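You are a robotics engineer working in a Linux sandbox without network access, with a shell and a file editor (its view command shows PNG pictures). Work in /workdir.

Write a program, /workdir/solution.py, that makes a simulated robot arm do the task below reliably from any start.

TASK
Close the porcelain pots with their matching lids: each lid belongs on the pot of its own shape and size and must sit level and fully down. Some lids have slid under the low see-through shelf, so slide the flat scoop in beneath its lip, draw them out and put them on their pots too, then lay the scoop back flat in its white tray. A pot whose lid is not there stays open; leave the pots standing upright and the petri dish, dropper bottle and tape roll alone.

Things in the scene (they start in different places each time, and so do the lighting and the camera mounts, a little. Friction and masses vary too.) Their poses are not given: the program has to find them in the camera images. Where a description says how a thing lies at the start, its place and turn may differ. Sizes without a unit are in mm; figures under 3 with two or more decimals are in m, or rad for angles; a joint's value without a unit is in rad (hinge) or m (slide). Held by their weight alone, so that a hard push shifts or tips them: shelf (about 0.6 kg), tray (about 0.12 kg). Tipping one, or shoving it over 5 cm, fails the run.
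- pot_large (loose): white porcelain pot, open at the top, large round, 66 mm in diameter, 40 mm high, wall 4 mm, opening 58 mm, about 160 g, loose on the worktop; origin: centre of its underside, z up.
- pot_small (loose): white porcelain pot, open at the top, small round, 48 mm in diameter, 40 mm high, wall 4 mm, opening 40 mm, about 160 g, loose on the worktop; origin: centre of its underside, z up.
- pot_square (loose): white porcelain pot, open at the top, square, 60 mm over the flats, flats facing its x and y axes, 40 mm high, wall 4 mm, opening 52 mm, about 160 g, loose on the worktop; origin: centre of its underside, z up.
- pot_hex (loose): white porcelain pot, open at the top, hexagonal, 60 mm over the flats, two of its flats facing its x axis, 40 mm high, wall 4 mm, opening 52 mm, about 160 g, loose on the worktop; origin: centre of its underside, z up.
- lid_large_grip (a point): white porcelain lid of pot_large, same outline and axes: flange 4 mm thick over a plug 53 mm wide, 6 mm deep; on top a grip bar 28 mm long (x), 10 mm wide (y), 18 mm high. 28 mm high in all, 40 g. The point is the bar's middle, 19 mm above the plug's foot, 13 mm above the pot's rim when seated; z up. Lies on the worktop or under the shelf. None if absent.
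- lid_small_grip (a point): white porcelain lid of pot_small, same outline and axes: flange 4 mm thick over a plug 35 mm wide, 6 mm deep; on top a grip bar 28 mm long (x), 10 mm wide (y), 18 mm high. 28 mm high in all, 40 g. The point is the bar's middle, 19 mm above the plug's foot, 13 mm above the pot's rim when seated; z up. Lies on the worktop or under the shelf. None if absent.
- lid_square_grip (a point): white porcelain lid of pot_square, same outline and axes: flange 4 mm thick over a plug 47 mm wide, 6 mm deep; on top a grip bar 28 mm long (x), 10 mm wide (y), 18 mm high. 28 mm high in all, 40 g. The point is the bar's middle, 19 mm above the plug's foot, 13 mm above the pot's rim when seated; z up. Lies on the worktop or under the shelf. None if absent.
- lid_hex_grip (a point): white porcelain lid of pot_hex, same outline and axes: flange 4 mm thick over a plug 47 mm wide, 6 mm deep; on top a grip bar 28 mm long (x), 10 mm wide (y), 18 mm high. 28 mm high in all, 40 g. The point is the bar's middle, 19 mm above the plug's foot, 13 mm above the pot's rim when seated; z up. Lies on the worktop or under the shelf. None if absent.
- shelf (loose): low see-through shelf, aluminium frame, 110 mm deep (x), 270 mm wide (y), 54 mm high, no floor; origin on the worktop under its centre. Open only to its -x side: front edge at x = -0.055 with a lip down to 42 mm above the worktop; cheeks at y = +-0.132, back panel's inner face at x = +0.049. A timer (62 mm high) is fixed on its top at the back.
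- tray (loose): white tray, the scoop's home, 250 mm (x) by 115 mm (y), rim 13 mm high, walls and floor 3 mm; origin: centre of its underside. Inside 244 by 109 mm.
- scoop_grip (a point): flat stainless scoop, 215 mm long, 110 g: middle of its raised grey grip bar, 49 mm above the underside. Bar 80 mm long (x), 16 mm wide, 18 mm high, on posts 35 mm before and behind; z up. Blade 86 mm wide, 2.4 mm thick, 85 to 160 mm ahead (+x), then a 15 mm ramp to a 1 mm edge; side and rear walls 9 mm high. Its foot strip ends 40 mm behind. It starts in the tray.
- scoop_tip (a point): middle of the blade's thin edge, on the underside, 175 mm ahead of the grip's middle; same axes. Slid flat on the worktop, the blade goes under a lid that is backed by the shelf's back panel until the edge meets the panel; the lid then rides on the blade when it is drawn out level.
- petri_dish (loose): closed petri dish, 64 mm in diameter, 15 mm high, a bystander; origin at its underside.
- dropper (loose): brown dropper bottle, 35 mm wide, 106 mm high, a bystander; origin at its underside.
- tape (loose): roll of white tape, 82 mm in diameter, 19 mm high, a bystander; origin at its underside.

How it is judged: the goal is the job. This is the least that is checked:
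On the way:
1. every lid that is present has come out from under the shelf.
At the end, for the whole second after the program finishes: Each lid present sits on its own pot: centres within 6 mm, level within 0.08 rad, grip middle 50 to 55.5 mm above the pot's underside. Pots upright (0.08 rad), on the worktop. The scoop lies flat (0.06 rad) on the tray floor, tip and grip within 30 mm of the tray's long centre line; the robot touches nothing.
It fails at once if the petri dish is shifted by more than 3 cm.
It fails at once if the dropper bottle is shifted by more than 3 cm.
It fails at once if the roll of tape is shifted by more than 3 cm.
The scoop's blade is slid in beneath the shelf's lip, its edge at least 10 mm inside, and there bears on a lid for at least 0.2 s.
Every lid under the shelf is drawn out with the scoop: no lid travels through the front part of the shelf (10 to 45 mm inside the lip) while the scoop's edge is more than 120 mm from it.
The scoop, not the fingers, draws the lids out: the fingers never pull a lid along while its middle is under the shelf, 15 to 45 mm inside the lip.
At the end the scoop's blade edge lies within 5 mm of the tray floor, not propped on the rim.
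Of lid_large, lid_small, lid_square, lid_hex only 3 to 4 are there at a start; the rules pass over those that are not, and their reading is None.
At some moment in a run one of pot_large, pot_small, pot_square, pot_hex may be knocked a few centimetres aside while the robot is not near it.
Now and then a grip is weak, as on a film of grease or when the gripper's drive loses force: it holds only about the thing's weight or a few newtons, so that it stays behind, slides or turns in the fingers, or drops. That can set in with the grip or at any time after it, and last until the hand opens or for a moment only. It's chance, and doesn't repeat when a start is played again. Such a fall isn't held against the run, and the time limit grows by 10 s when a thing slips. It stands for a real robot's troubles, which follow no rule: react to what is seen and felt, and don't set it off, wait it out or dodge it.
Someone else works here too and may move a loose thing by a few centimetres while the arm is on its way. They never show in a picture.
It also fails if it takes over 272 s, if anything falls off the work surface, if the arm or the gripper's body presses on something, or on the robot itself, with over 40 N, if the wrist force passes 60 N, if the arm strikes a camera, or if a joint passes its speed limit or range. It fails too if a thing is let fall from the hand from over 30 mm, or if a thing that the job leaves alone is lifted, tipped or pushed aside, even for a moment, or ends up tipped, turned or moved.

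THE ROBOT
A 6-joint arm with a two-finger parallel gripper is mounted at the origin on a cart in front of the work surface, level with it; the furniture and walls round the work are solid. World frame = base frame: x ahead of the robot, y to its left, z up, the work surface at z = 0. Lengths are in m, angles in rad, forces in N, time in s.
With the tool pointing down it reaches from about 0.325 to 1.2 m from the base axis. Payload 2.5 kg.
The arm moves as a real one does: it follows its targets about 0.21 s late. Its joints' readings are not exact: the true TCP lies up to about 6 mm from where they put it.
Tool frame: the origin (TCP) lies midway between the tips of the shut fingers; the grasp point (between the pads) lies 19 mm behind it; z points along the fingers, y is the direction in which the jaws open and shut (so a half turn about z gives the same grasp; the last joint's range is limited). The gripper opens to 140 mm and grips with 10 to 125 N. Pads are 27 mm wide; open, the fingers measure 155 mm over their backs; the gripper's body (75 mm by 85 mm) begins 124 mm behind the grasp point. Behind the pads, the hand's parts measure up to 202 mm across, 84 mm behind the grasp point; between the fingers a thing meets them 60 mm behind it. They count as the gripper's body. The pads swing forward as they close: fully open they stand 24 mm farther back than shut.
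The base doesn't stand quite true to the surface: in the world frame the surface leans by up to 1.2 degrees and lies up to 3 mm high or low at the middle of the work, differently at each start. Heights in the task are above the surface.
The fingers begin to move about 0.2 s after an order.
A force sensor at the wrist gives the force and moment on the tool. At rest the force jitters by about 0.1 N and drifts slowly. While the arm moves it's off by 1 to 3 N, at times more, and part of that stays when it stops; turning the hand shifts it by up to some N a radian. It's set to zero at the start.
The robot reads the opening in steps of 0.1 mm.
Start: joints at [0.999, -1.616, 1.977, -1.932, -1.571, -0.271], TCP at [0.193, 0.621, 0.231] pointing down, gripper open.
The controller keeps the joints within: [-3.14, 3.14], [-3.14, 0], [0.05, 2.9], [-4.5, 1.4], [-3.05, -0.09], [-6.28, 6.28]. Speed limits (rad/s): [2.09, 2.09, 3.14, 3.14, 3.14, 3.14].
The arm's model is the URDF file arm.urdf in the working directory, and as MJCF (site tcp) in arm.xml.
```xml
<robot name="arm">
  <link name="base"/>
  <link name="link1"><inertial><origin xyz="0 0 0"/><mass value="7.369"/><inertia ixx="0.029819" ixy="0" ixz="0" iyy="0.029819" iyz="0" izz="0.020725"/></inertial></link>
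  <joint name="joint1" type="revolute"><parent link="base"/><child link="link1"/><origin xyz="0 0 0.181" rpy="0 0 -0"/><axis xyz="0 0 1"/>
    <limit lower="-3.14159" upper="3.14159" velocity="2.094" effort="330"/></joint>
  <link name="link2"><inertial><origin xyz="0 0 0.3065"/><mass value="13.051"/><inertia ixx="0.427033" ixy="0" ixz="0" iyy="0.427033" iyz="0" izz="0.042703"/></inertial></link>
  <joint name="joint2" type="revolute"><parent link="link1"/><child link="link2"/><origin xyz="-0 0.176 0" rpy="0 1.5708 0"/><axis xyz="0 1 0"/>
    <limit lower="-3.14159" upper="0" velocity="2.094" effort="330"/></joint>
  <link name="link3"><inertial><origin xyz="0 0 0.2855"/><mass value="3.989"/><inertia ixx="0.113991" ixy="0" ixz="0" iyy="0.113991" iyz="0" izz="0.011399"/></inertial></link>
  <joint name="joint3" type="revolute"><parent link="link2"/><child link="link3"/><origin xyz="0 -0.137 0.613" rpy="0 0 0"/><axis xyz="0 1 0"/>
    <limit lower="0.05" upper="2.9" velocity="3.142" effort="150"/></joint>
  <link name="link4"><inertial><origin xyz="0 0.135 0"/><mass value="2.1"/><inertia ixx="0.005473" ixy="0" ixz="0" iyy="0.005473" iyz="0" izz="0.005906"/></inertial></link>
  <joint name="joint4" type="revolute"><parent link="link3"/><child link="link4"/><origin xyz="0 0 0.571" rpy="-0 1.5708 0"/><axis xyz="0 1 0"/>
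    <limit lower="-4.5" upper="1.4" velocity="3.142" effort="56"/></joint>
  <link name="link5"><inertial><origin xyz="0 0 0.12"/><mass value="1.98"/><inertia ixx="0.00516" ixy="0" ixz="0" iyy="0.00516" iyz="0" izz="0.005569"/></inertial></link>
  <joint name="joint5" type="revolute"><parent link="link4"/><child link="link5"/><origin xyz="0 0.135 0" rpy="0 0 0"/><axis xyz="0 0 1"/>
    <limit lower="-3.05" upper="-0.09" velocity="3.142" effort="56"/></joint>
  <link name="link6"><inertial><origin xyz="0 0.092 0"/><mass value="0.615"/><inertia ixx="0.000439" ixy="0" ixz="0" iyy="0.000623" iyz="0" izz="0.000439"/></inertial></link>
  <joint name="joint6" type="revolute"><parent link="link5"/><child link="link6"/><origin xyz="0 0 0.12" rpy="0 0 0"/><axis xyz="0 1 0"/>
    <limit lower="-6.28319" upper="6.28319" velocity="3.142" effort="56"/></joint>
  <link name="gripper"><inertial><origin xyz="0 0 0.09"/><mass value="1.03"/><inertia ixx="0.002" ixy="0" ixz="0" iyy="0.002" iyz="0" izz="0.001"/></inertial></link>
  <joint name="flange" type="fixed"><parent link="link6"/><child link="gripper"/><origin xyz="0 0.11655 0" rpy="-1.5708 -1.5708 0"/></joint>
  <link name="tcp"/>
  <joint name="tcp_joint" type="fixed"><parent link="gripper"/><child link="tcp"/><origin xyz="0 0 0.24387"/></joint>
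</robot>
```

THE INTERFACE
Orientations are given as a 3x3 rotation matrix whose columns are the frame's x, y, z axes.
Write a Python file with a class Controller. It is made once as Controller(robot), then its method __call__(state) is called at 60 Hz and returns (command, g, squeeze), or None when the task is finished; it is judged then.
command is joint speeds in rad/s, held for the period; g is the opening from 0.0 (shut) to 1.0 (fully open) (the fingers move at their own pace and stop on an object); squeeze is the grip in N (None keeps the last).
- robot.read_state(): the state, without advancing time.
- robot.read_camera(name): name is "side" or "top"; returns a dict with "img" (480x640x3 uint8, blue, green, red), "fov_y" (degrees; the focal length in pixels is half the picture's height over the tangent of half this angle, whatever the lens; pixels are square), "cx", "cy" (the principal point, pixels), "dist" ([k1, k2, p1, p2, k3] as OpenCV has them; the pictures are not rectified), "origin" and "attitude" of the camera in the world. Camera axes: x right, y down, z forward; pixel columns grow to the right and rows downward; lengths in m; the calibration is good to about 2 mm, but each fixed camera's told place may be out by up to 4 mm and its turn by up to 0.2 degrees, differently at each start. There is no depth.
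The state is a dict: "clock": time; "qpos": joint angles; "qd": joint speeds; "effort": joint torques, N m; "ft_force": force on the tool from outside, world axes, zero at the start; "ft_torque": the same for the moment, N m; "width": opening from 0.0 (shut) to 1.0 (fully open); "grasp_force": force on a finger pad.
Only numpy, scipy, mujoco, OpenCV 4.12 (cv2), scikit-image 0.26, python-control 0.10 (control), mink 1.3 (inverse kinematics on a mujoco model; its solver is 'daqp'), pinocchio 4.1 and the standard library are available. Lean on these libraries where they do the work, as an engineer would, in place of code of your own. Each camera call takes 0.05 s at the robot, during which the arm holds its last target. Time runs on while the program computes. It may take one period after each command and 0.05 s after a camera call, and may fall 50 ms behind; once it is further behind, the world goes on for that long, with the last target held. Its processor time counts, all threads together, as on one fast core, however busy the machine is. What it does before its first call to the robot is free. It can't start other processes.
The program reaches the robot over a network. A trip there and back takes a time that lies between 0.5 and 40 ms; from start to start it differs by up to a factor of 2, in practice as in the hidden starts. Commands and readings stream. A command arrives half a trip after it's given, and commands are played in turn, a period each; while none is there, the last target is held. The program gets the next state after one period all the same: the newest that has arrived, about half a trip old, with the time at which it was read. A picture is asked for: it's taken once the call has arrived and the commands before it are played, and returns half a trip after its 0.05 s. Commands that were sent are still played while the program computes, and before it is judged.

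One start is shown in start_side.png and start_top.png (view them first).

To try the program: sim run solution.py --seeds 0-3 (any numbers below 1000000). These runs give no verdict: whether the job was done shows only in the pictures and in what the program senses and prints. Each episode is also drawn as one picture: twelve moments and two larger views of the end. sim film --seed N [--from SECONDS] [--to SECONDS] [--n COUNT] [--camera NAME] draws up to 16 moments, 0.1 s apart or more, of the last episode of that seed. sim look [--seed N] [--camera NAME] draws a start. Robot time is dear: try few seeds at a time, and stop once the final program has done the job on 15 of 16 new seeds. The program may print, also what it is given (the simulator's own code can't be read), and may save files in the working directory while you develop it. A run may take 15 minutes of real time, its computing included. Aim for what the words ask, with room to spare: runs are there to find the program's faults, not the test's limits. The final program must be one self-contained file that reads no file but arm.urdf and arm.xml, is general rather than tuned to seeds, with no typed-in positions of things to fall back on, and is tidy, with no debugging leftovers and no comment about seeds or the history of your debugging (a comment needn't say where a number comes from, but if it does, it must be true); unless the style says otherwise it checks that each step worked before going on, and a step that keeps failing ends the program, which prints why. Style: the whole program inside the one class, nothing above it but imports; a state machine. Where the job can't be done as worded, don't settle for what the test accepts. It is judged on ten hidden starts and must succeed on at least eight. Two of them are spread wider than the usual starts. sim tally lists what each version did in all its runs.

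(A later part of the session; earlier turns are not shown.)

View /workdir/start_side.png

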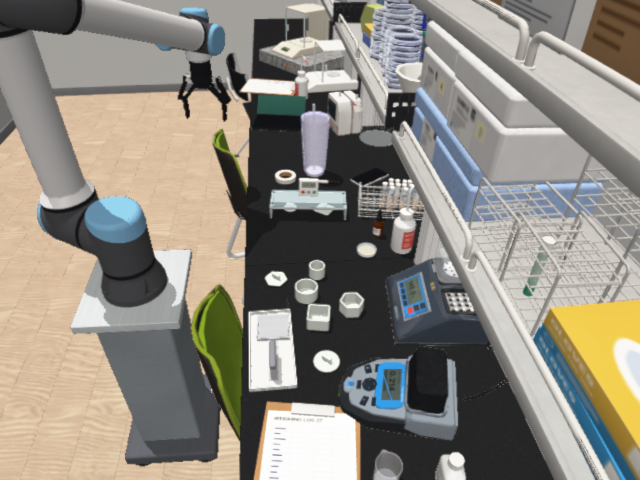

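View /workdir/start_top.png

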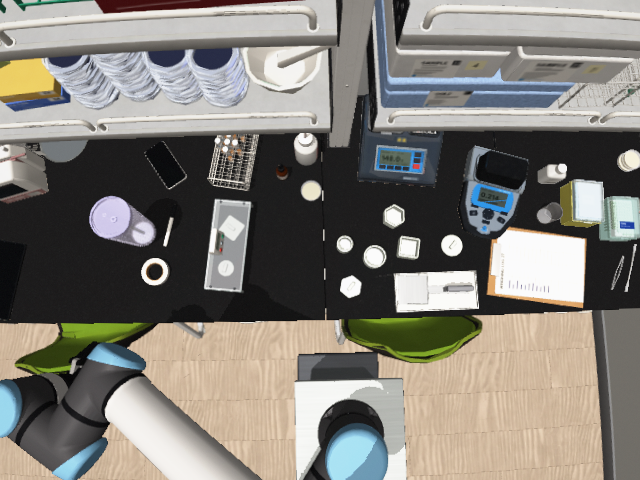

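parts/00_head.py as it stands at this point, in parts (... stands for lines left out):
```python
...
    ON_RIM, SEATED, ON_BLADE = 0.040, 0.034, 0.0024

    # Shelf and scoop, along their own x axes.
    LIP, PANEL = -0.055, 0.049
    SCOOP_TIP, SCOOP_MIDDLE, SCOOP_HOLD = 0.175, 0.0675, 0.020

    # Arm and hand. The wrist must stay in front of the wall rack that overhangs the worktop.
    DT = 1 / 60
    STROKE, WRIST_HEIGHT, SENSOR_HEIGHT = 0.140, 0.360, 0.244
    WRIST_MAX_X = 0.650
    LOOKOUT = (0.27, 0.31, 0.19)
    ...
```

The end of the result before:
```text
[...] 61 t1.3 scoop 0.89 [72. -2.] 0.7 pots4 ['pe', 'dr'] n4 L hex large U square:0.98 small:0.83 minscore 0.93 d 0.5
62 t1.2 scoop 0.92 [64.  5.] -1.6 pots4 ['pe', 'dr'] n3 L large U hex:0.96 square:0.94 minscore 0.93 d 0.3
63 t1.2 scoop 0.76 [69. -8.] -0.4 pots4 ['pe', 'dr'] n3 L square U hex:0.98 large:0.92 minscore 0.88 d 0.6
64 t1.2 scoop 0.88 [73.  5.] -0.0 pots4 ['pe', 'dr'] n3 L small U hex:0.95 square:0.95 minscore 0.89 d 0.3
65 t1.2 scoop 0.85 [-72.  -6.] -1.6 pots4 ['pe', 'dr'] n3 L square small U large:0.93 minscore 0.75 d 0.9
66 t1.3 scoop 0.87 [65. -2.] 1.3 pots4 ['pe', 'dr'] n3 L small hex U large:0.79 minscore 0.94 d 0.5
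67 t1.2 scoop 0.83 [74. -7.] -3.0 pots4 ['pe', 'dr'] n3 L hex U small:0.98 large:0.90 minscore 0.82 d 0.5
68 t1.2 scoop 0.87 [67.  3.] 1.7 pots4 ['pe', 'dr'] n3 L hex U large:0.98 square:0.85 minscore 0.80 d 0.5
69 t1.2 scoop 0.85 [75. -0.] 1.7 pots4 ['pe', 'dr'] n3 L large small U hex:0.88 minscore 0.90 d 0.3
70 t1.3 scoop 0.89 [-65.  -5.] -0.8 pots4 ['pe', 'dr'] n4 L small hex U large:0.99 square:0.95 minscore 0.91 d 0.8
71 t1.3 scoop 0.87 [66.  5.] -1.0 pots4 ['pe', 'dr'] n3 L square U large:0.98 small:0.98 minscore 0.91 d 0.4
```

```bash
cd /workdir; python - <<'E'
s=open('parts/40_survey.py').read()
s=s.replace('''    def under_shelf(self, shelf, xy):
        """Under the shelf, or so near its lip that the fingers cannot get there."""
        x, y = self.inward(shelf.pose, xy[:2])
        return self.LIP - 0.032 < x < self.PANEL and abs(y) < 0.13
''','''    def under_shelf(self, shelf, xy, outside=0.0):
        """Whether a place is under the shelf, or at most so far outside its lip."""
        x, y = self.inward(shelf.pose, xy[:2])
        return self.LIP - outside < x < self.PANEL and abs(y) < 0.13
''')
s=s.replace("""on_top=under)""","""on_top=at_shelf)""")
s=s.replace("""        under = self.under_shelf(scene.shelf, point)
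""","""        under, at_shelf = self.under_shelf(scene.shelf, point), self.under_shelf(scene.shelf, point, 0.06)
""")
s=s.replace("""            thing.cost, thing.under = self.cost([stage], thing.pose), under
            thing.score = self.explained(stage, thing.pose)
            if thing.score > (0.35 if under else 0.65):""","""            thing.cost, thing.score = self.cost([stage], thing.pose), self.explained(stage, thing.pose)
            thing.under = thing.kind == 'flange' and self.under_shelf(scene.shelf, thing.pose, self.FINGER_ROOM)
            if thing.score > (0.45 if thing.under else 0.65):""")
open('parts/40_survey.py','w').write(s)
s=open('parts/00_head.py').read()
s=s.replace("    LIP, PANEL = -0.055, 0.049\n","    LIP, PANEL = -0.055, 0.049\n    FINGER_ROOM = 0.032\n").replace("SENSOR_HEIGHT = 0.140, 0.360, 0.244","SENSOR_HEIGHT = 0.140, 0.360, 0.360")
open('parts/00_head.py','w').write(s)
E
cat > parts/10_states.py <<'E'
    # ------------------------------------------------------------------ states

    def start(self):
        self.commanded.update(self.state['qpos'])
        self.align_cameras(self.picture('top'), self.picture('side'))
        tcp = self.commanded.get_transform_frame_to_world('tcp', 'site').as_matrix()
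        position = self.frame[:, :3].T @ (tcp[:3, 3] - self.frame[:, 3])
        self.pose = np.r_[position, np.arctan2(tcp[1, 0], tcp[0, 0]), 0]
        yield self.servo(self.pose)
        return self.survey

    def survey(self):
        """Look at everything with the arm out of the way, and choose what to do next."""
        if self.scene:
            yield from self.travel(np.r_[self.LOOKOUT, self.pose[3], 0], settle=False)
            yield from self.settle(0.01)
        self.scene = scene = self.perceive(self.picture('top'), self.picture('side'))
        self.learn_from_scoop()
        closed = [shape for shape, pot in scene.pots.items() if pot.kind == 'capped']
        count = len(closed) + len(scene.lids) + len(scene.hidden)
        self.lid_count = max(self.lid_count, count)
        home = scene.scoop.pose[2] > 0 and self.in_tray(scene.scoop, scene.tray, 0.001)
        self.say(f'closed {closed}, loose {[lid.shape for lid in scene.lids]}, '
                 f'under the shelf {len(scene.hidden)}, scoop {"in" if home else "out of"} its tray')

        lids = [lid for lid in scene.lids if lid.shape in scene.pots and lid.shape not in closed]
        if not self.probed:
            return self.attempt('feeling for the worktop', self.probe)
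        if lids:
            self.job = max(lids, key=lambda lid: (lid.pose[2], -self.tries[f'placing the {lid.shape} lid']))
            return self.attempt(f'placing the {self.job.shape} lid', self.pick_lid)
        if scene.hidden:
            self.job = self.plan_draw()
            if self.job is not None:
                step = 'drawing out a lid' if self.job.slide else 'bringing the scoop to the shelf'
                return self.attempt(f'{step} ({len(scene.hidden)} to go)', self.pick_scoop)
        if not home:
            pose = self.scoop_home(scene.tray, scene.scoop.pose[3] - scene.tray.pose[3])
            self.job = SimpleNamespace(slide=False, path=[pose])
            return self.attempt('laying the scoop in its tray', self.pick_scoop)
        if len(closed) < self.lid_count:
            self.trouble = ('no clear way for the scoop to a lid' if scene.hidden else
                            'a lid or its pot is not to be seen')
            return self.attempt('looking again', self.survey, limit=2)
        self.say('finished: every lid is on its pot and the scoop is in its tray')
        return None

    def attempt(self, step, state, limit=MAX_TRIES):
        """Go on to a state, unless that step keeps failing."""
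        self.tries[step] += 1
        if self.tries[step] > limit:
            self.say(f'giving up: {step} failed {limit} times (last trouble: {self.trouble})')
            return None
        return state

    def probe(self):
        """Touch the worktop at three free spots, to learn where it is for the arm."""
        self.opening = 0.0
        for spot in self.probe_spots():
            yield from self.travel(np.r_[spot, 0.075, self.pose[3], 0])
            self.check_unmoved([thing for thing in self.scene.things if self.gap(thing, spot) < 0.08])
            doubt = 0.0015 + 2.5 * self.doubt(spot, [0, 0, 1])
            yield from self.move_to(z=doubt)
            touch = yield from self.lower(-doubt, speed=0.006)
            if touch is None:
                raise self.Setback('felt no worktop')
            self.learn(spot, [0, 0, 1], touch.z, 0.0003)
            yield from self.move_to(z=0.02, settle=False)
        self.probed = True
        return self.survey

    def pick_lid(self):
        lid = self.job
        grasp = self.plan_grasp(lid, self.scene.pots[lid.shape])
        self.opening, self.squeeze = grasp.opening, self.LID_SQUEEZE
        yield from self.travel(grasp.pose + [0, 0, 0.065, 0, 0])
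        self.check_unmoved([lid])
        yield from self.reach_down(grasp.pose[2], 0.021, f'the {lid.shape} lid')
        width = yield from self.grip()
        if min(abs(width - 0.010), abs(width - 0.028)) > 0.0012:
            raise self.Setback(f'the fingers stopped {1000 * width:.1f} mm apart, not flat on the lid\'s bar')
        self.hold(lid, width, np.r_[self.pose[:2], lid.pose[2], self.pose[3] + (np.pi / 2 if width > 0.02 else 0)])
        return self.carry_lid

    def carry_lid(self):
        """Bring the lid near its pot and measure there, against the dark worktop, how it sits in the hand."""
        lid = self.held.thing
        pot = self.scene.pots[lid.shape]
        yaw = self.plan_turn(pot, self.pose, self.held.turn)[1]
        yield from self.travel(self.sighting_pose(pot, yaw))
        self.sight_lid()
        if self.held.thing.shape != lid.shape:
            return self.carry_lid
        self.check_unmoved([pot])
        return self.seat_lid

    def seat_lid(self):
        """Lower the lid until it is felt to rest; let go only if that is at the depth of a seated lid."""
        shape = self.held.thing.shape
        pot = self.scene.pots[shape]
        aim = pot.pose[:2].copy()
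        yaw = self.pose[3] + self.held.turn
        yield from self.travel(self.hand_for(np.r_[aim, 0.075, yaw]), settle=False)
        yield from self.move_to(z=self.ON_RIM + 0.008 - self.held.offset[2])
        self.check_unmoved([pot])
        for _ in range(self.MAX_TRIES):
            touch = yield from self.lower(self.SEATED - 0.003 - self.held.offset[2], speed=0.006)
            if touch is None:
                raise self.Setback(f'felt no pot under the {shape} lid')
            foot = touch.z + self.held.offset[2]
            self.say(f'the {shape} lid rests {1000 * (foot - self.SEATED):+.1f} mm from fully down {touch.lever.round(4)} {touch.force.round(1)}')
            if foot < self.SEATED + 0.0025:
                yield from self.let_go()
                return self.survey
            # The plug stands on the rim: move it away from where it touches.
            aim -= 0.0025 * touch.lever / np.linalg.norm(touch.lever)
            yield from self.move_to(z=self.pose[2] + 0.002, settle=False)
            yield from self.move(self.hand_for(np.r_[aim, foot + 0.002, yaw]))
        raise self.Setback(f'the {shape} lid would not go down into its pot')

    def pick_scoop(self):
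        scoop = self.scene.scoop
        yaw = self.wrap(scoop.pose[3], np.pi) if abs(self.pose[3]) < np.pi / 2 else self.wrap(scoop.pose[3])
        yaw = min((self.wrap(scoop.pose[3] + half) for half in (0, np.pi)), key=lambda yaw: abs(yaw - self.pose[3]))
        grasp = np.r_[self.outward(scoop.pose, [self.SCOOP_HOLD, 0, 0.036]), yaw, 0]
        self.opening, self.squeeze = 0.042, self.SCOOP_SQUEEZE
        yield from self.travel(grasp + [0, 0, 0.06, 0, 0])
        self.check_unmoved([scoop])
        yield from self.reach_down(grasp[2], 0.026, 'the scoop')
        width = yield from self.grip()
        if abs(width - 0.016) > 0.0015:
            raise self.Setback(f'the fingers stopped {1000 * width:.1f} mm apart, not flat on the scoop\'s bar')
        self.hold(scoop, width, scoop.pose)
        return self.draw_lid if self.job.slide else self.carry_scoop

    def carry_scoop(self):
        goal = self.job.path[0]
        hand = self.hand_for(goal)
        yield from self.travel(hand + [0, 0, 0.07, 0, 0])
        self.check_unmoved([thing for thing in self.scene.things if thing.kind != 'scoop' and
                            self.gap(thing, self.outward(goal, [self.SCOOP_MIDDLE, 0])) < 0.12])
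        yield from self.set_down(hand[2], 'the scoop')
        return self.survey

    def draw_lid(self):
        """Slide the blade in under the lip and the lid as far as the back panel, and draw it out again."""
        path = self.job.path
        yield from self.move_to(z=self.pose[2] + 0.002, settle=False)
        yield from self.move(self.hand_for(path[0]) + [0, 0, 0.002, 0, 0])
        yield from self.slide(path)
        yield from self.set_down(self.hand_for(path[0])[2], 'the scoop', 0.0)
        return self.survey

    def recover(self):
        """Put down whatever is in the hand on a free spot, open the hand, and look again."""
        self.tries['setbacks'] += 1
        if self.tries['setbacks'] > 3 * self.MAX_TRIES:
            self.say(f'giving up: too many setbacks (last trouble: {self.trouble})')
            return None
        if self.held and self.held.thing.kind == 'lid':
            spot = self.parking_spot(self.pose)
            hand = self.hand_for(np.r_[spot, 0, self.pose[3] + self.held.turn])
            yield from self.travel(hand + [0, 0, 0.03, 0, 0])
            yield from self.set_down(hand[2], 'the lid')
        elif self.held:
            pose = self.held.origin
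            hand = self.hand_for(pose)
            yield from self.travel(hand + [0, 0, 0.03, 0, 0])
            yield from self.set_down(hand[2], 'the scoop')
        else:
            yield from self.open_hand(max(self.opening, self.width() + 0.02))
        return self.survey

E
cat > parts/15_motion.py <<'E'
    # ------------------------------------------------------------------ moving the arm

    def basis(self, xy):
        return np.r_[1, xy[:2] - self.grid[len(self.grid) // 2, self.grid.shape[1] // 2]]

    def doubt(self, xy, direction):
        """Standard deviation of the arm's place in the scene, along a direction."""
        row = np.kron(direction, self.basis(xy))
        return np.sqrt(row @ self.covariance @ row)

    def learn(self, xy, direction, excess, noise):
        """At xy the arm's own reckoning was found to exceed its true place by so much along a direction."""
        row = np.kron(direction, self.basis(xy))
        gain = self.covariance @ row / (row @ self.covariance @ row + noise ** 2)
        self.covariance -= np.outer(gain, row @ self.covariance)
        change = (gain * excess).reshape(3, 3)
        self.correction += change
        self.pose[:3] -= change @ self.basis(self.pose)

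    @staticmethod
    def attitude(pose):
        return Rotation.from_euler('ZYX', [pose[3], pose[4], np.pi])

    def servo(self, pose):
        """Joint speeds that take the arm's target to a hand pose in one period."""
        self.pose = np.array(pose, float)
        level = Rotation.from_rotvec([self.correction[2, 2], -self.correction[2, 1], 0])
        place = np.r_[pose[:2], 0] + self.correction @ self.basis(pose) + level.apply([0, 0, pose[2]])
        self.target = self.frame @ np.r_[place, 1]
        turn = mink.SO3.from_matrix(self.frame[:, :3] @ (level * self.attitude(pose)).as_matrix())
        self.task.set_target(mink.SE3.from_rotation_and_translation(turn, self.target))
        speeds = mink.solve_ik(self.commanded, [self.task], self.DT, 'daqp', 1e-9, limits=self.limits)
        self.commanded.integrate_inplace(speeds, self.DT)
        return speeds

    def tcp(self):
        """Where the TCP is now; it lags behind its target."""
        self.measured.update(self.state['qpos'])
        place = self.measured.get_transform_frame_to_world('tcp', 'site').translation()
        return self.pose[:3] + (place - self.target) @ self.frame[:, :3]

    def wrench(self, samples=12):
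        return np.mean(list(self.wrenches)[-samples:], axis=0)

    def width(self):
        return self.state['width'] * self.STROKE

    def step(self, pose):
        """One period of motion, watching that what is held is still in the hand."""
        yield self.servo(pose)
        if self.held and self.width() < self.held.width - 0.004:
            kind, self.held = self.held.thing.kind, None
            raise self.Setback(f'the {kind} slipped out of the fingers')

    def pause(self, seconds):
        for _ in range(round(seconds / self.DT)):
            yield from self.step(self.pose)

    def settle(self, within=0.0003):
        for _ in range(90):
            if np.abs(self.state['qpos'] - self.commanded.q).max() < 1.5 * within:
                break
            yield from self.step(self.pose)

    def move(self, goal, settle=True):
        """Straight, smooth move; it backs off along its way if the hand bumps into something."""
        start, rest = self.pose, self.wrench()[:3]
        change = goal - start
        length = np.linalg.norm(change[:3])
        swing = abs(change[3]) + abs(np.arctan2(*goal[1::-1]) - np.arctan2(*start[1::-1]))
        duration = max(np.sqrt(length / 0.35), length / 0.33, swing / 1.25, abs(change[4]) / 0.6)
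        count = int(np.ceil(duration / self.DT))
        for t in np.arange(1, count + 1) / count:
            yield from self.step(start + change * t ** 3 * (10 - 15 * t + 6 * t ** 2))
            if np.linalg.norm(self.wrench(2)[:3] - rest) > self.BUMP_FORCE:
                self.pose[:3] = self.tcp() - 0.01 * change[:3] / max(length, 0.01)
                yield from self.pause(0.5)
                raise self.Setback('the hand bumped into something')
        if settle:
            yield from self.settle()

    def move_to(self, z, settle=True):
        yield from self.move(np.r_[self.pose[:2], z, self.pose[3:]], settle)

    def travel(self, goal, settle=True):
        """Go to a pose by way of a height that clears everything in between."""
        if np.linalg.norm(goal[:2] - self.pose[:2]) > 0.002 or abs(goal[3] - self.pose[3]) > 0.02:
            safe = self.safe_height(self.pose, goal)
            if self.pose[2] < safe:
                yield from self.move_to(safe, settle=False)
            yield from self.move(np.r_[goal[:2], max(goal[2], safe), goal[3:]], settle=False)
        yield from self.move(goal, settle)

    def lower(self, floor, speed, force=2.0):
        """Go down steadily until something is felt; return the height and wrench of the touch, or None."""
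        yield from self.pause(0.1)
        rest = self.wrench(8)
        overrun = 0.0
        while overrun < 0.4:
            overrun += self.DT * (self.pose[2] <= floor)
            yield from self.step(np.r_[self.pose[:2], max(floor, self.pose[2] - speed * self.DT), self.pose[3:]])
            if self.wrench(1)[2] - rest[2] > force:
                break
        else:
            return None
        # The arm lags, so its target is thrown back past the touch to stop it short.
        z = self.tcp()[2]
        peak = self.wrench(1) - rest
        for period in range(18):
            yield from self.step(np.r_[self.pose[:2], z + speed * (0.5 if period < 5 else 0.03), self.pose[3:]])
            peak = max(peak, self.wrench(2) - rest, key=lambda wrench: wrench[2])
        moment = peak[3:] - np.cross(self.attitude(self.pose).apply([0, 0, self.SENSOR_HEIGHT]), peak[:3])
        return SimpleNamespace(z=z, force=peak[:3], lever=np.array([-moment[1], moment[0]]) / peak[2])

    def reach_down(self, z, careful, name):
        """Bring the open fingers down round a bar, slowly where they might land on it."""
        yield from self.move_to(z + careful, settle=False)
        yield from self.settle(0.002)
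        if (yield from self.lower(z, speed=0.014, force=4.0)):
            raise self.Setback(f'the fingers met something on the way down to {name}')

    def grip(self):
        """Close the fingers gently; return how far apart they stop."""
        while self.opening > 0:
            self.opening = max(0.0, self.opening - 0.08 * self.DT)
            yield from self.pause(self.DT)
        yield from self.pause(0.25)
        for _ in range(12):
            before = self.width()
            yield from self.pause(0.12)
            if before - self.width() < 0.00015:
                break
        return self.width()

    def hold(self, thing, width, pose):
        """Note that the hand now holds a thing that lies at a pose."""
        self.held = SimpleNamespace(thing=thing, width=width, origin=np.array(pose),
                                    offset=self.inward(self.pose, pose[:3]), turn=self.wrap(pose[3] - self.pose[3]))
        self.scene.things.remove(thing)

    def held_pose(self, hand):
        return np.r_[self.outward(hand, self.held.offset), hand[3] + self.held.turn]

    def hand_for(self, pose):
        """The hand's pose that puts the held thing at a pose."""
        yaw = self.pose[3] + self.wrap(pose[3] - self.held.turn - self.pose[3])
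        return np.r_[pose[:3] - self.turned(self.held.offset, yaw), yaw, self.pose[4]]

    def open_hand(self, opening):
        self.held, self.opening = None, opening
        for _ in range(90):
            yield from self.pause(self.DT)
            if self.width() > opening - 0.002:
                break

    def let_go(self):
        thing = self.held.thing
        thing.pose = self.held_pose(self.pose)
        self.scene.things.append(thing)
        self.released = self.pose.copy() if thing.kind == 'scoop' else None
        yield from self.open_hand(self.held.width + 0.02)

    def set_down(self, z, name, careful=0.016):
        """Lower what is held until it rests, about at hand height z, and let go."""
        if careful:
            yield from self.move_to(z + careful, settle=False)
            yield from self.settle(0.002)
        touch = yield from self.lower(z - 0.004, speed=0.008, force=5.0)
        self.say(f'set down {name} {touch and round(1000*(touch.z-z),1)} {touch and touch.force.round(1)}')
        yield from self.let_go()

    def slide(self, path):
        """Run the scoop along a path of poses and back."""
        hands = np.array([self.hand_for(pose) for pose in path])
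        way = np.r_[0, np.cumsum(np.linalg.norm(np.diff(hands[:, :2], axis=0), axis=1))]
        dip = self.DIP * np.cos(self.held.turn)
        reach = self.SCOOP_TIP - self.SCOOP_HOLD

        def at(s, lift, lean):
            pose = np.array([np.interp(s, way, column) for column in hands.T])
            return pose + [0, 0, lift, 0, lean]

        yield from self.move(at(0, reach * self.DIP + 0.003, dip))
        touch = yield from self.lower(hands[0, 2], speed=0.004, force=0.8)
        self.say(f'tip touch {touch and round(1000*(touch.z-hands[0,2]),1)}')
        lift = (touch.z - hands[0, 2] - 0.0005) if touch else 0
        yield from self.move(at(0, lift, dip))
        s = 0
        while s < way[-1]:
            s += self.DT * (0.035 if s < way[-1] - 0.07 else 0.02)
            yield from self.step(at(s, lift, dip))
        yield from self.pause(0.5)
        yield from self.move(at(way[-1] - 0.003, 0.002, 0))
        for t in np.linspace(1, 0, 130):
            yield from self.step(at((way[-1] - 0.003) * t * t * (3 - 2 * t), 0.002, 0))
        yield from self.settle()
    DIP = 0.02
    released = None

    def learn_from_scoop(self):
        """Where the scoop was let go its bar marks the middle of the jaws, which tells the arm's error there."""
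        hand, self.released = self.released, None
        if hand is not None and self.scene.scoop.pose[2] == 0:
            across = self.inward(self.scene.scoop.pose, hand[:2])[1]
            self.say(f'scoop across {across*1000:.1f} along {self.inward(self.scene.scoop.pose, hand[:2])[0]*1000:.1f}')
            if abs(across) < 0.002 + 3 * self.doubt(hand, self.turned([0, 1, 0], hand[3])):
                self.learn(hand, self.turned([0, 1, 0], self.scene.scoop.pose[3]), across, 0.0008)

E
cat > parts/17_plan.py <<'E'
    # ------------------------------------------------------------------ planning

    def footprints(self, things, above=0.0):
        return [self.outward(thing.pose, outline) for thing in things
                for outline, height in thing.model.solids if thing.pose[2] + height > above]

    def gap(self, thing, xy):
        """Distance from a place to a thing's outline; negative inside."""
        return min(-cv2.pointPolygonTest(np.float32(outline), tuple(np.float32(xy[:2])), True)
                   for outline in self.footprints([thing]))

    def room(self):
        """Map of the distance to anything that lies on the worktop."""
        return self.distance(self.region(self.footprints(self.scene.things)) | self.scene.clutter)

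    def open_worktop(self):
        """Map of what is surely worktop, being amid the task's things, and within the wrist's bounds."""
        things = [thing for thing in self.scene.things if thing.kind not in ('petri', 'dropper')]
        hull = cv2.convexHull(np.float32(np.vstack(self.footprints(things))))[:, 0]
        return self.region([hull]) & (self.grid[..., 0] < self.WRIST_MAX_X)

    def probe_spots(self):
        """Three free spots far apart: two toward the shelf and one toward the pots."""
        room = self.room()
        free = (room > 0.032) & self.open_worktop()
        spots = self.grid[free]
        ease = np.minimum(room[free], 0.06)
        return [spots[(spots @ way + 2 * ease).argmax()] for way in ([-1, 0.5], [1, 0.5], [0, -0.6])]

    def parking_spot(self, hand):
        """The nearest spot with room to put a lid down and pick it up again."""
        room = self.room()
        free = self.open_worktop() & (self.grid[..., 0] < self.WRIST_MAX_X - self.wrist_x(hand) + hand[0])
        score = 10 * np.minimum(room, 0.065) - np.linalg.norm(self.grid - hand[:2], axis=2)
        return self.grid[free][score[free].argmax()]

    def wrist_x(self, hand):
        return hand[..., 0] + self.WRIST_HEIGHT * np.sin(hand[..., 4]) * np.cos(hand[..., 3])

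    def hand_sections(self, hand, opening):
        """Corners of the hand's cross-sections in the scene, from the finger tips up to the wrist."""
        half = opening / 2
        sections = ((0, 0.014, half + 0.009), (0.020, 0.014, half + 0.009), (0.040, 0.014, half + 0.011),
                    (0.060, 0.018, half + 0.022), (0.080, 0.020, half + 0.034), (0.105, 0.020, 0.066 + half / 2),
                    (0.150, 0.040, 0.066 + half / 2), (0.245, 0.048, 0.048), (0.420, 0.050, 0.050))
        corners = np.array([np.c_[self.rect(-x, x, -y, y), np.full(4, -z)] for z, x, y in sections])
        return corners @ self.attitude(hand).as_matrix().T + hand[:3]

    def hand_clearance(self, hand, opening, things):
        """Least gap between the hand and the things that reach up to its parts."""
        sections = self.hand_sections(hand, opening)[:6]
        points = np.vstack([(sections * (1 - t) + np.roll(sections, 1, axis=1) * t).reshape(-1, 3) for t in (0, 0.5)])
        gaps = [0.02]
        for thing in things:
            if self.gap(thing, hand) < 0.13:
                for outline, height in thing.model.solids:
                    outline = np.float32(self.outward(thing.pose, outline))
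                    gaps += [max(-cv2.pointPolygonTest(outline, (x, y), True), z - thing.pose[2] - height)
                             for x, y, z in points]
        return min(gaps)

    def plan_turn(self, pot, hand, turn):
        """Cost and yaw of the hand that line the lid up with its pot, with the wrist clear of the rack."""
        sides = self.sides(pot)
        period = 2 * np.pi / sides if sides else np.pi / 12
        first = hand[3] + (self.wrap(pot.pose[3] - turn - hand[3], period) if sides else 0)
        options = []
        for yaw in first + period * np.arange(-np.ceil(np.pi / period), np.ceil(np.pi / period) + 1):
            way = np.linspace(hand, np.r_[pot.pose[:3], yaw, hand[4]], 9)
            excess = max(0, self.wrist_x(way).max() - self.WRIST_MAX_X)
            options.append((300 * excess + 0.1 * abs(yaw - hand[3]) + max(0, abs(yaw) - np.pi), yaw))
        return min(options)

    def plan_grasp(self, lid, pot):
        """How to take a lid: across its bar or, if there is no room, by the bar's ends; leaning only if need be."""
        others = [thing for thing in self.scene.things if thing is not lid]
        options = []
        for quarter, lean in product(range(4), np.radians([0, 5, -5, 10, -10, 15, -15, 20, -20])):
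            height = lid.pose[2] + 0.013 + 0.0135 * abs(np.sin(lean))
            hand = np.r_[lid.pose[:2], height, self.wrap(lid.pose[3] + quarter * np.pi / 2), lean]
            hand[:2] -= self.turned([0.005 * np.tan(lean), 0], hand[3])
            cost = self.plan_turn(pot, hand, lid.pose[3] - hand[3])[0] + 2 * abs(lean) + 1.5 * (quarter % 2)
            cost += 0.1 * abs(hand[3] - self.pose[3])
            options.append(SimpleNamespace(cost=cost, pose=hand, opening=0.052 if quarter % 2 else 0.038))
        best = None
        for option in sorted(options, key=lambda option: option.cost):
            if best is None or option.cost < best.cost:
                option.cost += 300 * max(0, 0.006 - self.hand_clearance(option.pose, option.opening, others))
                best = min(best or option, option, key=lambda option: option.cost)
        return best

    def safe_height(self, start, goal):
        """Height of the TCP at which hand and load pass over everything between two poses."""
        hands = np.linspace(start, goal, 12)
        outlines = [[hand[:2] + self.polygon(0.13)] for hand in hands]
        if self.held:
            for hand, parts in zip(hands, outlines):
                parts += [self.outward(self.held_pose(hand), outline) for outline, _ in self.held.thing.model.solids]
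        swept = self.distance(self.region(sum(outlines, []))) < 0.01
        hang = -self.held.offset[2] if self.held else 0.0
        for height in (0.116, 0.106):
            if (self.region(self.footprints(self.scene.things, height - 0.001)) & swept).any():
                return height + 0.015 + hang
        return 0.075 + hang

    def sighting_pose(self, pot, yaw):
        """A pose near the pot where the side camera sees the held lid against bare worktop."""
        side = self.scene.side
        busy = self.distance(self.silhouette(side, self.scene.things, 0.0) | self.scene.clutter)
        tall = self.distance(self.region(self.footprints(self.scene.things, 0.07)))
        options = []
        for dx, dy, z in product(np.linspace(-0.12, 0.09, 15), np.linspace(-0.06, 0.15, 15), (0.075, 0.1)):
            hand = np.r_[pot.pose[:2] + [dx, dy], z - self.held.offset[2], yaw, self.pose[4]]
            if self.wrist_x(hand) <= self.WRIST_MAX_X and hand[0] > 0.40:
                options.append(hand)
        hands = np.array(options)
        lids = hands[:, :3] + [0, 0, self.held.offset[2] + 0.008]
        clear = np.minimum(self.sample(busy, self.along_ray(side, lids, 0.0)), 0.048)
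        score = 8 * clear - np.linalg.norm(lids - pot.pose[:3], axis=1) - (self.sample(tall, lids) < 0.1)
        return hands[score.argmax()]

    def scoop_paths(self, lid):
        """Ways for the scoop to a lid, as poses in the shelf's frame, each with a cost for its awkwardness."""
        x, y = self.inward(self.scene.shelf.pose, lid.pose[:2])
        for first, last, aside in product(np.radians(np.arange(-45, 46, 5)), np.radians(np.arange(-12, 13, 4)),
                                          (-0.006, -0.003, 0, 0.003, 0.006)):
            start = min(self.LIP - 0.022, x - 0.055) - 0.035 * abs(np.sin(first))
            depths = np.linspace(start, self.PANEL - 0.043 * abs(np.sin(last)), 14)
            yaws = np.interp(depths, (start, self.PANEL - 0.03), (first, last))
            sideways = np.cumsum(np.tan(yaws)) * (depths[1] - depths[0])
            sideways += y + aside - np.interp(x, depths, sideways)
            grips = np.c_[depths, sideways] - self.SCOOP_TIP * np.c_[np.cos(yaws), np.sin(yaws)]
            yield (0.004 * abs(first) + 0.02 * abs(last) + 0.7 * abs(aside),
                   np.c_[grips, np.zeros(len(yaws)), yaws])

    def scoop_clearance(self, poses, low, high):
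        """Least gap along scoop poses (..., n, 4): from the scoop to anything, from the fingers to tall things."""
        def spread(points):
            c, s = np.cos(poses[..., None, 3]), np.sin(poses[..., None, 3])
            return poses[..., None, :2] + np.stack([c * points[:, 0] - s * points[:, 1],
                                                    s * points[:, 0] + c * points[:, 1]], -1)
        body = [(x, y) for x in np.linspace(0.085, 0.175, 6) for y in (-0.043, 0.043)]
        body += [(x, y) for x in np.linspace(-0.04, 0.07, 7) for y in (-0.012, 0.012)]
        body += [(x, y) for x in (0.085, 0.175) for y in (-0.021, 0, 0.021)]
        fingers = self.rect(-0.014, 0.014, -0.032, 0.032) + [self.SCOOP_HOLD, 0]
        to_rack = self.WRIST_MAX_X + 0.015 - spread(np.array([[self.SCOOP_HOLD, 0]]))[..., 0]
        return np.concatenate([self.sample(low, spread(np.array(body))), self.sample(high, spread(fingers)), to_rack],
                              axis=-1).min((-1, -2))

    def plan_draw(self):
        """The best clear way to a lid under the shelf, and whether the scoop can slide there from where it lies."""
        scene = self.scene
        shelf = scene.shelf.pose
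        cheeks = [self.outward(shelf, self.rect(-0.055, 0.055, y - 0.002, y + 0.002)) for y in (-0.132, 0.132)]
        others = [thing for thing in scene.things if thing is not scene.scoop]
        high = self.distance(self.region(self.footprints(others, 0.03)))
        options = []
        for lid in scene.hidden:
            obstacles = self.footprints([thing for thing in others if thing is not lid and thing is not scene.shelf])
            low = self.distance(self.region(obstacles + cheeks) | scene.clutter)
            costs, paths = map(np.array, zip(*self.scoop_paths(lid)))
            paths = np.concatenate([self.outward(shelf, paths[..., :3]), paths[..., 3:] + shelf[3]], axis=-1)
            gaps = self.scoop_clearance(paths, low, high)
            best = (np.minimum(gaps, 0.012) - costs - (gaps < 0.003)).argmax()
            if gaps[best] >= 0.003:
                path, now = paths[best], scene.scoop.pose
                lead = np.linspace(now, np.r_[path[0, :3], now[3] + self.wrap(path[0, 3] - now[3])], 12)
                low = self.distance(self.region(self.footprints(others)) | scene.clutter)
                slide = now[2] == 0 and (self.scoop_clearance(lead, low, high) > 0.002 or
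                                         np.abs(lead[-1] - now).max() < 0.006)
                options.append(SimpleNamespace(path=path, slide=slide, gap=gaps[best], cost=costs[best],
                                               far=np.linalg.norm(path[0, :2] - now[:2])))
        return min(options, key=lambda option: (not option.slide, option.far), default=None)

E
cat > parts/45_checks.py <<'E'
    # ------------------------------------------------------------------ looking while the arm is at work

    def hand_bodies(self):
        """The hand as convex bodies, for telling what it hides."""
        sections = self.hand_sections(self.pose, self.width() + 0.004)
        return [np.vstack(pair) for pair in zip(sections, sections[1:])]

    def check_unmoved(self, things):
        """A last look from the side, in case something was moved since the survey."""
        now, then = self.picture('side'), self.scene.side
        bodies = self.hand_bodies()
        if self.held:
            bodies.append(self.outward(self.held_pose(self.pose), self.held.thing.model.points * [1.1, 1.1, 1]))
        for thing in things:
            points = self.outward(thing.pose, thing.model.points)
            box, reach = self.window(now, points, 3), 20
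            own = cv2.dilate(1 - self.unhidden(now, box, [points]), np.ones((7, 7), np.uint8))
            mask = own * self.unhidden(now, box, bodies)
            if mask.sum() < 0.35 * own.sum():
                self.say(f'hidden {thing.kind}')
                continue
            area = np.pad(now.grey, reach, mode='edge')[box[1]:box[3] + 2 * reach, box[0]:box[2] + 2 * reach]
            match = cv2.matchTemplate(np.log(area + 10), np.log(then.grey[box[1]:box[3], box[0]:box[2]] + 10),
                                      cv2.TM_CCOEFF_NORMED, mask=mask)
            match = np.nan_to_num(match, posinf=0, neginf=0)
            here = match[reach, reach]
            self.say(f'ncc {thing.kind} {here:.2f} max {match.max():.2f} at {np.array(np.unravel_index(match.argmax(),match.shape))-reach} vis {mask.sum()/own.sum():.2f}')
            if here < 0.55 or match.max() > here + 0.06:
                raise self.Setback(f'the {thing.kind} is no longer where it was')

    def sight_lid(self):
        """Measure the held lid's place in the hand from the side; its height is known from the grasp."""
        side = self.picture('side')
        expected = self.held_pose(self.pose)
        box = self.window(side, self.reach_of(expected)[:24] + [0, 0, expected[2] + 0.008], 4)
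        fits = []
        for shape, pot in self.scene.pots.items():
            if pot.kind == 'pot':
                stage = self.stage(side, box, self.thing('flange', shape, expected), self.scene.things, on_top=True,
                                   bodies=self.hand_bodies())
                pose = self.fit([stage], expected, (2.0, 1.0, 0), turn=False)
                cost = self.cost([stage], pose) * (0.8 if shape == self.held.thing.shape else 1.0)
                fits.append((cost, shape, pose, self.explained(stage, pose)))
        _, shape, pose, score = min(fits, key=lambda fit: fit[0])
        offset = self.inward(self.pose, pose[:3])
        self.say(f'sight {shape} {score:.2f} off {(offset*1000).round(1)} yaw {self.pose[3]:.2f} lean {self.pose[4]:.2f} {[round(f[0]) for f in fits]} doubt {1000*self.doubt(self.pose,self.turned([0, 1, 0], self.pose[3])):.1f}')
        if score < 0.6 or np.linalg.norm(offset[:2]) > 0.022:
            raise self.Setback('the lid is not seen to sit squarely in the hand')
        self.learn(self.pose, self.turned([0, 1, 0], self.pose[3]), -offset[1], 0.001)
        self.held.offset = self.inward(self.pose, pose[:3])
        self.held.thing = self.thing('lid', shape, pose)
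E
cat > dev/debug_tail.py <<'E'


Base = Controller
class Controller(Base):
    def __init__(self, robot):
        self._log=[]; self._pics=[]; self._said=[]; self._id=None
        Base.__init__(self, robot)
    def picture(self,name):
        v=Base.picture(self,name)
        import sys
        if self._id is None: self._id='%.4f_%.4f'%tuple(v.origin[:2])
        h=self.held
        self._pics.append(dict(view={k:x for k,x in vars(v).items() if k!='grey'},t=self.state['clock'],who=sys._getframe(1).f_code.co_name,pose=None if self.pose is None else self.pose.copy(),width=self.width(),
            held=h and (h.thing.kind,h.thing.shape,h.offset.copy(),h.turn),things=self.scene and [(t.kind,t.shape,t.pose.copy()) for t in self.scene.things]))
        return v
    def dump(self):
        import pickle
        pickle.dump((self._log,self._pics),open(f'/workdir/data/run_{self._id}.pkl','wb'))
    def __call__(self, state):
        try: r=Base.__call__(self,state)
        except Exception:
            import traceback; traceback.print_exc(); self.dump(); return None
        if self.pose is not None:
            self._log.append(np.r_[state['clock'],state['ft_force'],state['ft_torque'],state['width']*140,state['grasp_force'],self.pose,self.tcp() if hasattr(self,'target') else [0,0,0]])
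        if r is None: self.dump()
        return r
    def survey(self):
        self.dump()
        return (yield from Base.survey(self))
E
cat > dev/build.sh <<'E'
cd /workdir; cat parts/*.py > solution.py; cat solution.py dev/debug_tail.py > dev/dbg.py
E
cat > dev/ids.py <<'E'
import pickle,glob,os
ID={'%.4f_%.4f'%tuple(pickle.load(open(f,'rb'))['top'][0]['origin'][:2]):int(os.path.basename(f)[1:-4]) for f in glob.glob('/workdir/data/s*.pkl')}
def run(s):
    k=s if isinstance(s,str) else [k for k,v in ID.items() if v==s][0]
    return pickle.load(open(f'/workdir/data/run_{k}.pkl','rb'))
E
cat > dev/t3.py <<'E'
exec(open('dev/t1.py').read().split("def one")[0])
def one(s):
    c,top,side=load(s); sc=c.scene; c.pose=np.array([.27,.31,.19,1.27,0]); o=f'{s} '
    for l in sc.lids:
        g=c.plan_grasp(l,sc.pots[l.shape]); o+=f'[{l.shape} c{g.cost:.1f} lean{np.degrees(g.pose[4]):.0f} op{g.opening}] '
    o+=str(np.round(c.probe_spots(),2).tolist())
    for l in sc.lids: sc.things.remove(l)
    hid=list(sc.hidden); t0=time.process_time()
    for l in hid:
        sc.hidden=[l]; j=c.plan_draw()
        o+=' | NONE' if j is None else f' | gap {j.gap*1e3:.0f} {np.degrees(j.path[[0,-1],3]-sc.shelf.pose[3]).round()} c{j.cost*1e3:.1f}'
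    return o+f' t{time.process_time()-t0:.2f}'
from multiprocessing import Pool
for o in Pool(4).imap(one,eval(sys.argv[1])): print(o)
E
sh dev/build.sh; OMP_NUM_THREADS=1 python dev/t3.py "range(72)"
```

```text
0 [hex c0.4 lean5 op0.038] [large c0.3 lean5 op0.038] [[0.39, 0.27], [0.65, 0.24], [0.61, -0.3]] | gap 28 [0. 0.] c0.0 | gap 22 [0. 0.] c0.0 t0.08
1 [small c0.1 lean0 op0.038] [square c0.1 lean0 op0.038] [[0.39, 0.18], [0.65, 0.2], [0.49, -0.37]] | gap 14 [25.  8.] c4.5 | gap 12 [-15.   0.] c1.0 t0.08
2 [hex c0.3 lean5 op0.038] [[0.39, 0.27], [0.65, 0.24], [0.56, -0.35]] | gap 19 [0. 0.] c0.0 | gap 27 [0. 0.] c0.0 t0.08
3 [square c0.1 lean0 op0.038] [small c0.5 lean-10 op0.038] [hex c7.9 lean0 op0.038] [[0.39, 0.26], [0.65, 0.27], [0.5, -0.37]] | NONE t0.04
4 [small c0.0 lean0 op0.038] [[0.4, 0.17], [0.65, 0.14], [0.55, -0.39]] | gap 17 [0. 0.] c0.0 | gap 14 [0. 4.] c1.4 t0.08
5 [square c0.1 lean0 op0.038] [small c0.3 lean-5 op0.038] [[0.39, 0.18], [0.65, 0.17], [0.55, -0.36]] | gap 12 [-30. -12.] c6.3 t0.04
6 [small c0.1 lean0 op0.038] [large c0.0 lean0 op0.038] [[0.4, 0.23], [0.65, 0.22], [0.49, -0.38]] | gap 24 [0. 0.] c0.0 | gap 16 [10.  0.] c0.7 t0.08
7 [small c0.0 lean0 op0.038] [hex c0.1 lean0 op0.038] [[0.4, 0.22], [0.65, 0.2], [0.5, -0.4]] | gap 16 [0. 0.] c0.0 | gap 19 [-30.   0.] c2.1 t0.08
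8 [large c0.4 lean10 op0.038] [[0.39, 0.24], [0.65, 0.25], [0.6, -0.33]] | gap 22 [0. 0.] c0.0 | gap 12 [0. 0.] c0.0 t0.09
9 [square c0.2 lean0 op0.038] [small c0.0 lean0 op0.038] [[0.4, 0.25], [0.65, 0.26], [0.59, -0.26]] | gap 32 [0. 0.] c0.0 t0.04
10 [large c0.1 lean0 op0.038] [hex c0.1 lean0 op0.038] [[0.4, 0.26], [0.65, 0.24], [0.51, -0.38]] | gap 31 [0. 0.] c0.0 t0.04
11 [hex c0.0 lean0 op0.038] [small c0.3 lean5 op0.038] [[0.39, 0.14], [0.65, 0.11], [0.54, -0.35]] | gap 14 [-15.   0.] c1.0 t0.05
12 [large c0.1 lean0 op0.038] [small c0.2 lean-5 op0.038] [[0.39, 0.26], [0.65, 0.24], [0.49, -0.38]] | gap 20 [0. 0.] c0.0 | gap 13 [-25. -12.] c5.9 t0.08
13 [hex c0.0 lean0 op0.038] [small c0.1 lean0 op0.038] [[0.41, 0.26], [0.65, 0.24], [0.6, -0.32]] | NONE | NONE t0.08
14 [large c0.1 lean0 op0.038] [small c0.2 lean0 op0.038] [[0.4, 0.22], [0.65, 0.23], [0.6, -0.29]] | gap 27 [0. 0.] c0.0 | gap 22 [0. 0.] c0.0 t0.08
15 [large c0.3 lean-5 op0.038] [small c0.2 lean0 op0.038] [[0.4, 0.26], [0.65, 0.23], [0.5, -0.28]] | NONE t0.04
16 [hex c0.1 lean0 op0.038] [small c0.0 lean0 op0.038] [[0.39, 0.19], [0.65, 0.18], [0.58, -0.35]] | gap 17 [0. 0.] c0.0 | gap 23 [-5.  0.] c0.3 t0.08
17 [small c0.1 lean0 op0.038] [large c0.1 lean0 op0.038] [[0.4, 0.22], [0.65, 0.21], [0.5, -0.4]] | gap 22 [0. 0.] c0.0 | gap 20 [-15.   0.] c1.0 t0.10
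18 [square c0.2 lean0 op0.038] [[0.39, 0.25], [0.65, 0.22], [0.53, -0.37]] | gap 22 [0. 0.] c0.0 | gap 31 [0. 0.] c0.0 t0.08
19 [square c0.2 lean0 op0.038] [[0.39, 0.25], [0.65, 0.21], [0.51, -0.36]] | gap 22 [0. 0.] c0.0 | gap 18 [0. 0.] c0.0 t0.09
20 [hex c0.0 lean0 op0.038] [large c0.3 lean5 op0.038] [[0.39, 0.22], [0.65, 0.22], [0.54, -0.37]] | gap 11 [15.  0.] c1.0 | gap 15 [-10.   0.] c0.7 t0.09
21 [hex c0.1 lean0 op0.038] [large c0.0 lean0 op0.038] [[0.4, 0.27], [0.65, 0.24], [0.48, -0.38]] | NONE t0.04
22 [small c0.3 lean5 op0.038] [[0.39, 0.21], [0.65, 0.22], [0.52, -0.36]] | gap 12 [-15.  -8.] c3.8 | NONE t0.09
23 [square c0.1 lean0 op0.038] [small c0.0 lean0 op0.038] [[0.39, 0.26], [0.65, 0.23], [0.59, -0.33]] | gap 15 [0. 0.] c0.0 t0.04
24 [hex c0.0 lean0 op0.038] [large c0.0 lean0 op0.038] [[0.39, 0.23], [0.65, 0.23], [0.61, -0.28]] | gap 21 [0. 0.] c0.0 t0.04
25 [large c0.1 lean0 op0.038] [small c0.1 lean0 op0.038] [[0.39, 0.21], [0.65, 0.19], [0.51, -0.4]] | gap 31 [0. 0.] c0.0 t0.04
26 [hex c0.1 lean0 op0.038] [large c0.1 lean0 op0.038] [[0.41, 0.16], [0.65, 0.16], [0.54, -0.35]] | gap 11 [-20.   0.] c1.4 | gap 12 [-15.  -4.] c2.4 t0.09
27 [large c0.0 lean0 op0.038] [[0.41, 0.23], [0.65, 0.22], [0.43, -0.27]] | gap 23 [10.  0.] c0.7 | gap 18 [-10.   0.] c0.7 t0.09
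28 [large c0.3 lean-5 op0.038] [[0.39, 0.24], [0.65, 0.2], [0.6, -0.33]] | gap 19 [0. 0.] c0.0 | gap 19 [0. 0.] c0.0 t0.09
29 [hex c0.1 lean0 op0.038] [square c0.3 lean-5 op0.038] [[0.39, 0.15], [0.65, 0.14], [0.51, -0.37]] | gap 14 [-5.  0.] c0.3 t0.05
30 [hex c0.1 lean0 op0.038] [small c0.1 lean0 op0.038] [[0.39, 0.16], [0.65, 0.17], [0.53, -0.38]] | gap 12 [-10.  -8.] c3.5 | NONE t0.08
31 [hex c0.4 lean10 op0.038] [square c0.1 lean0 op0.038] [[0.42, 0.32], [0.58, 0.32], [0.6, -0.23]] | NONE t0.05
32 [hex c0.3 lean5 op0.038] [square c0.1 lean0 op0.038] [[0.39, 0.27], [0.65, 0.26], [0.52, -0.35]] | gap 25 [0. 0.] c0.0 t0.04
33 [small c0.1 lean0 op0.038] [large c0.3 lean-5 op0.038] [[0.4, 0.24], [0.65, 0.22], [0.52, -0.25]] | gap 8 [-15.   0.] c1.0 t0.04
34 [large c0.2 lean-5 op0.038] [small c0.3 lean5 op0.038] [[0.39, 0.19], [0.65, 0.2], [0.6, -0.33]] | gap 26 [0. 0.] c0.0 | gap 13 [-10.   0.] c0.7 t0.08
35 [large c0.1 lean0 op0.038] [[0.39, 0.22], [0.65, 0.24], [0.61, -0.31]] | NONE | NONE t0.07
36 [hex c0.1 lean0 op0.038] [square c0.0 lean0 op0.038] [[0.39, 0.28], [0.65, 0.27], [0.55, -0.36]] | gap 18 [0. 0.] c0.0 | gap 29 [0. 0.] c0.0 t0.08
37 [hex c0.3 lean5 op0.038] [small c0.5 lean-10 op0.038] [[0.41, 0.14], [0.65, 0.16], [0.55, -0.35]] | gap 21 [0. 0.] c0.0 | gap 13 [-35.  -4.] c3.8 t0.08
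38 [small c0.1 lean0 op0.038] [[0.4, 0.11], [0.65, 0.12], [0.52, -0.36]] | gap 23 [0. 0.] c0.0 | NONE t0.08
39 [square c0.0 lean0 op0.038] [small c0.0 lean0 op0.038] [[0.4, 0.26], [0.65, 0.24], [0.51, -0.39]] | gap 24 [0. 0.] c0.0 | gap 21 [0. 0.] c0.0 t0.07
40 [square c0.2 lean0 op0.038] [large c0.1 lean0 op0.038] [[0.39, 0.31], [0.65, 0.28], [0.49, -0.34]] | gap 36 [0. 0.] c0.0 t0.04
41 [square c0.0 lean0 op0.038] [small c0.1 lean0 op0.038] [[0.4, 0.23], [0.65, 0.25], [0.49, -0.38]] | gap 23 [0. 0.] c0.0 | gap 18 [-5.  0.] c0.3 t0.08
42 [hex c0.1 lean0 op0.038] [square c0.1 lean0 op0.038] [[0.39, 0.26], [0.64, 0.27], [0.61, -0.29]] | gap 29 [0. 0.] c0.0 | gap 31 [0. 0.] c0.0 t0.07
43 [hex c0.1 lean0 op0.038] [large c0.0 lean0 op0.038] [[0.4, 0.21], [0.65, 0.22], [0.61, -0.33]] | gap 12 [-10.   0.] c0.7 t0.04
44 [small c0.5 lean10 op0.038] [large c0.0 lean0 op0.038] [[0.39, 0.2], [0.65, 0.23], [0.61, -0.31]] | gap 19 [20.  0.] c1.4 | gap 19 [0. 0.] c0.0 t0.09
45 [large c0.1 lean0 op0.038] [hex c0.2 lean0 op0.038] [[0.39, 0.22], [0.65, 0.23], [0.61, -0.31]] | gap 17 [0. 0.] c0.0 | gap 15 [-25.   0.] c1.7 t0.08
46 [large c0.0 lean0 op0.038] [square c0.2 lean-5 op0.038] [[0.4, 0.19], [0.65, 0.19], [0.51, -0.37]] | gap 22 [0. 0.] c0.0 | gap 12 [-35.   0.] c2.4 t0.08
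47 [small c0.2 lean-5 op0.038] [[0.4, 0.15], [0.65, 0.12], [0.54, -0.36]] | gap 19 [0. 0.] c0.0 | NONE t0.09
48 [hex c0.2 lean0 op0.038] [large c0.1 lean0 op0.038] [[0.39, 0.23], [0.65, 0.24], [0.6, -0.33]] | gap 14 [5. 0.] c0.3 | gap 17 [0. 0.] c0.0 t0.09
49 [square c0.1 lean0 op0.038] [hex c0.1 lean0 op0.038] [[0.39, 0.34], [0.65, 0.3], [0.54, -0.37]] | gap 19 [0. 0.] c0.0 t0.04
50 [large c0.1 lean0 op0.038] [[0.39, 0.25], [0.65, 0.26], [0.6, -0.28]] | gap 17 [0. 0.] c0.0 | gap 32 [0. 0.] c0.0 t0.08
51 [large c0.3 lean5 op0.038] [hex c0.1 lean0 op0.038] [[0.39, 0.16], [0.65, 0.13], [0.52, -0.35]] | gap 8 [15.  8.] c3.8 t0.04
52 [large c0.0 lean0 op0.038] [hex c0.1 lean0 op0.038] [[0.41, 0.25], [0.65, 0.21], [0.6, -0.34]] | gap 19 [5. 0.] c0.3 | gap 22 [0. 0.] c0.0 t0.09
53 [small c0.1 lean0 op0.038] [square c0.1 lean0 op0.038] [[0.39, 0.23], [0.65, 0.26], [0.5, -0.4]] | gap 32 [0. 0.] c0.0 | gap 30 [0. 0.] c0.0 t0.09
54 [large c0.3 lean5 op0.038] [small c0.1 lean0 op0.038] [[0.39, 0.23], [0.65, 0.23], [0.48, -0.34]] | gap 31 [0. 0.] c0.0 t0.05
55 [large c0.1 lean0 op0.038] [small c0.1 lean0 op0.038] [[0.4, 0.26], [0.65, 0.24], [0.59, -0.28]] | gap 21 [0. 0.] c0.0 t0.05
56 [hex c0.0 lean0 op0.038] [square c0.1 lean0 op0.038] [small c0.3 lean5 op0.038] [[0.45, 0.32], [0.64, 0.12], [0.54, -0.36]] t0.00
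57 [small c0.2 lean0 op0.038] [[0.4, 0.24], [0.65, 0.22], [0.53, -0.34]] | gap 23 [0. 0.] c0.0 | gap 28 [0. 0.] c0.0 t0.09
58 [hex c0.1 lean0 op0.038] [small c0.1 lean0 op0.038] [[0.39, 0.21], [0.65, 0.2], [0.57, -0.35]] | gap 11 [15. 12.] c7.3 | gap 4 [-25. -12.] c5.9 t0.08
59 [hex c0.1 lean0 op0.038] [[0.39, 0.18], [0.65, 0.17], [0.6, -0.33]] | gap 30 [0. 0.] c0.0 | gap 32 [0. 0.] c0.0 t0.09
60 [large c0.1 lean0 op0.038] [small c0.0 lean0 op0.038] [[0.39, 0.15], [0.65, 0.18], [0.46, -0.38]] | gap 22 [0. 0.] c0.0 t0.05
61 [hex c0.2 lean0 op0.038] [large c0.2 lean0 op0.038] [[0.39, 0.13], [0.62, 0.14], [0.52, -0.37]] | gap 15 [-20.   0.] c1.4 | gap 11 [-10. -12.] c4.9 t0.09
62 [large c0.2 lean0 op0.038] [[0.4, 0.25], [0.65, 0.23], [0.55, -0.3]] | gap 14 [-10.   0.] c0.7 | gap 32 [0. 0.] c0.0 t0.09
63 [square c0.2 lean0 op0.038] [[0.39, 0.15], [0.65, 0.16], [0.55, -0.37]] | gap 25 [0. 0.] c0.0 | gap 12 [-25.   0.] c1.7 t0.09
64 [small c0.0 lean0 op0.038] [[0.39, 0.17], [0.65, 0.16], [0.56, -0.33]] | gap 16 [5. 0.] c0.3 | gap 22 [0. 0.] c0.0 t0.09
65 [square c0.4 lean-5 op0.038] [small c0.0 lean0 op0.038] [[0.39, 0.25], [0.65, 0.23], [0.49, -0.34]] | gap 8 [-5.  0.] c0.3 t0.04
66 [small c0.1 lean0 op0.038] [hex c0.1 lean0 op0.038] [[0.39, 0.22], [0.65, 0.23], [0.51, -0.38]] | gap 31 [0. 0.] c0.0 t0.05
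67 [hex c0.1 lean0 op0.038] [[0.4, 0.22], [0.65, 0.2], [0.45, -0.38]] | gap 26 [0. 0.] c0.0 | gap 27 [5. 0.] c0.3 t0.10
68 [hex c0.1 lean0 op0.038] [[0.39, 0.18], [0.65, 0.18], [0.55, -0.34]] | gap 29 [0. 0.] c0.0 | gap 25 [0. 0.] c0.0 t0.08
69 [large c0.0 lean0 op0.038] [small c0.1 lean0 op0.038] [[0.39, 0.22], [0.65, 0.23], [0.53, -0.26]] | gap 28 [0. 0.] c0.0 t0.05
70 [small c0.1 lean0 op0.038] [hex c0.0 lean0 op0.038] [[0.39, 0.23], [0.65, 0.25], [0.62, -0.25]] | gap 14 [0. 0.] c0.0 | gap 17 [0. 0.] c0.0 t0.08
71 [square c0.0 lean0 op0.038] [[0.39, 0.23], [0.65, 0.24], [0.5, -0.37]] | gap 20 [0. 0.] c0.0 | gap 26 [0. 0.] c0.0 t0.08
```

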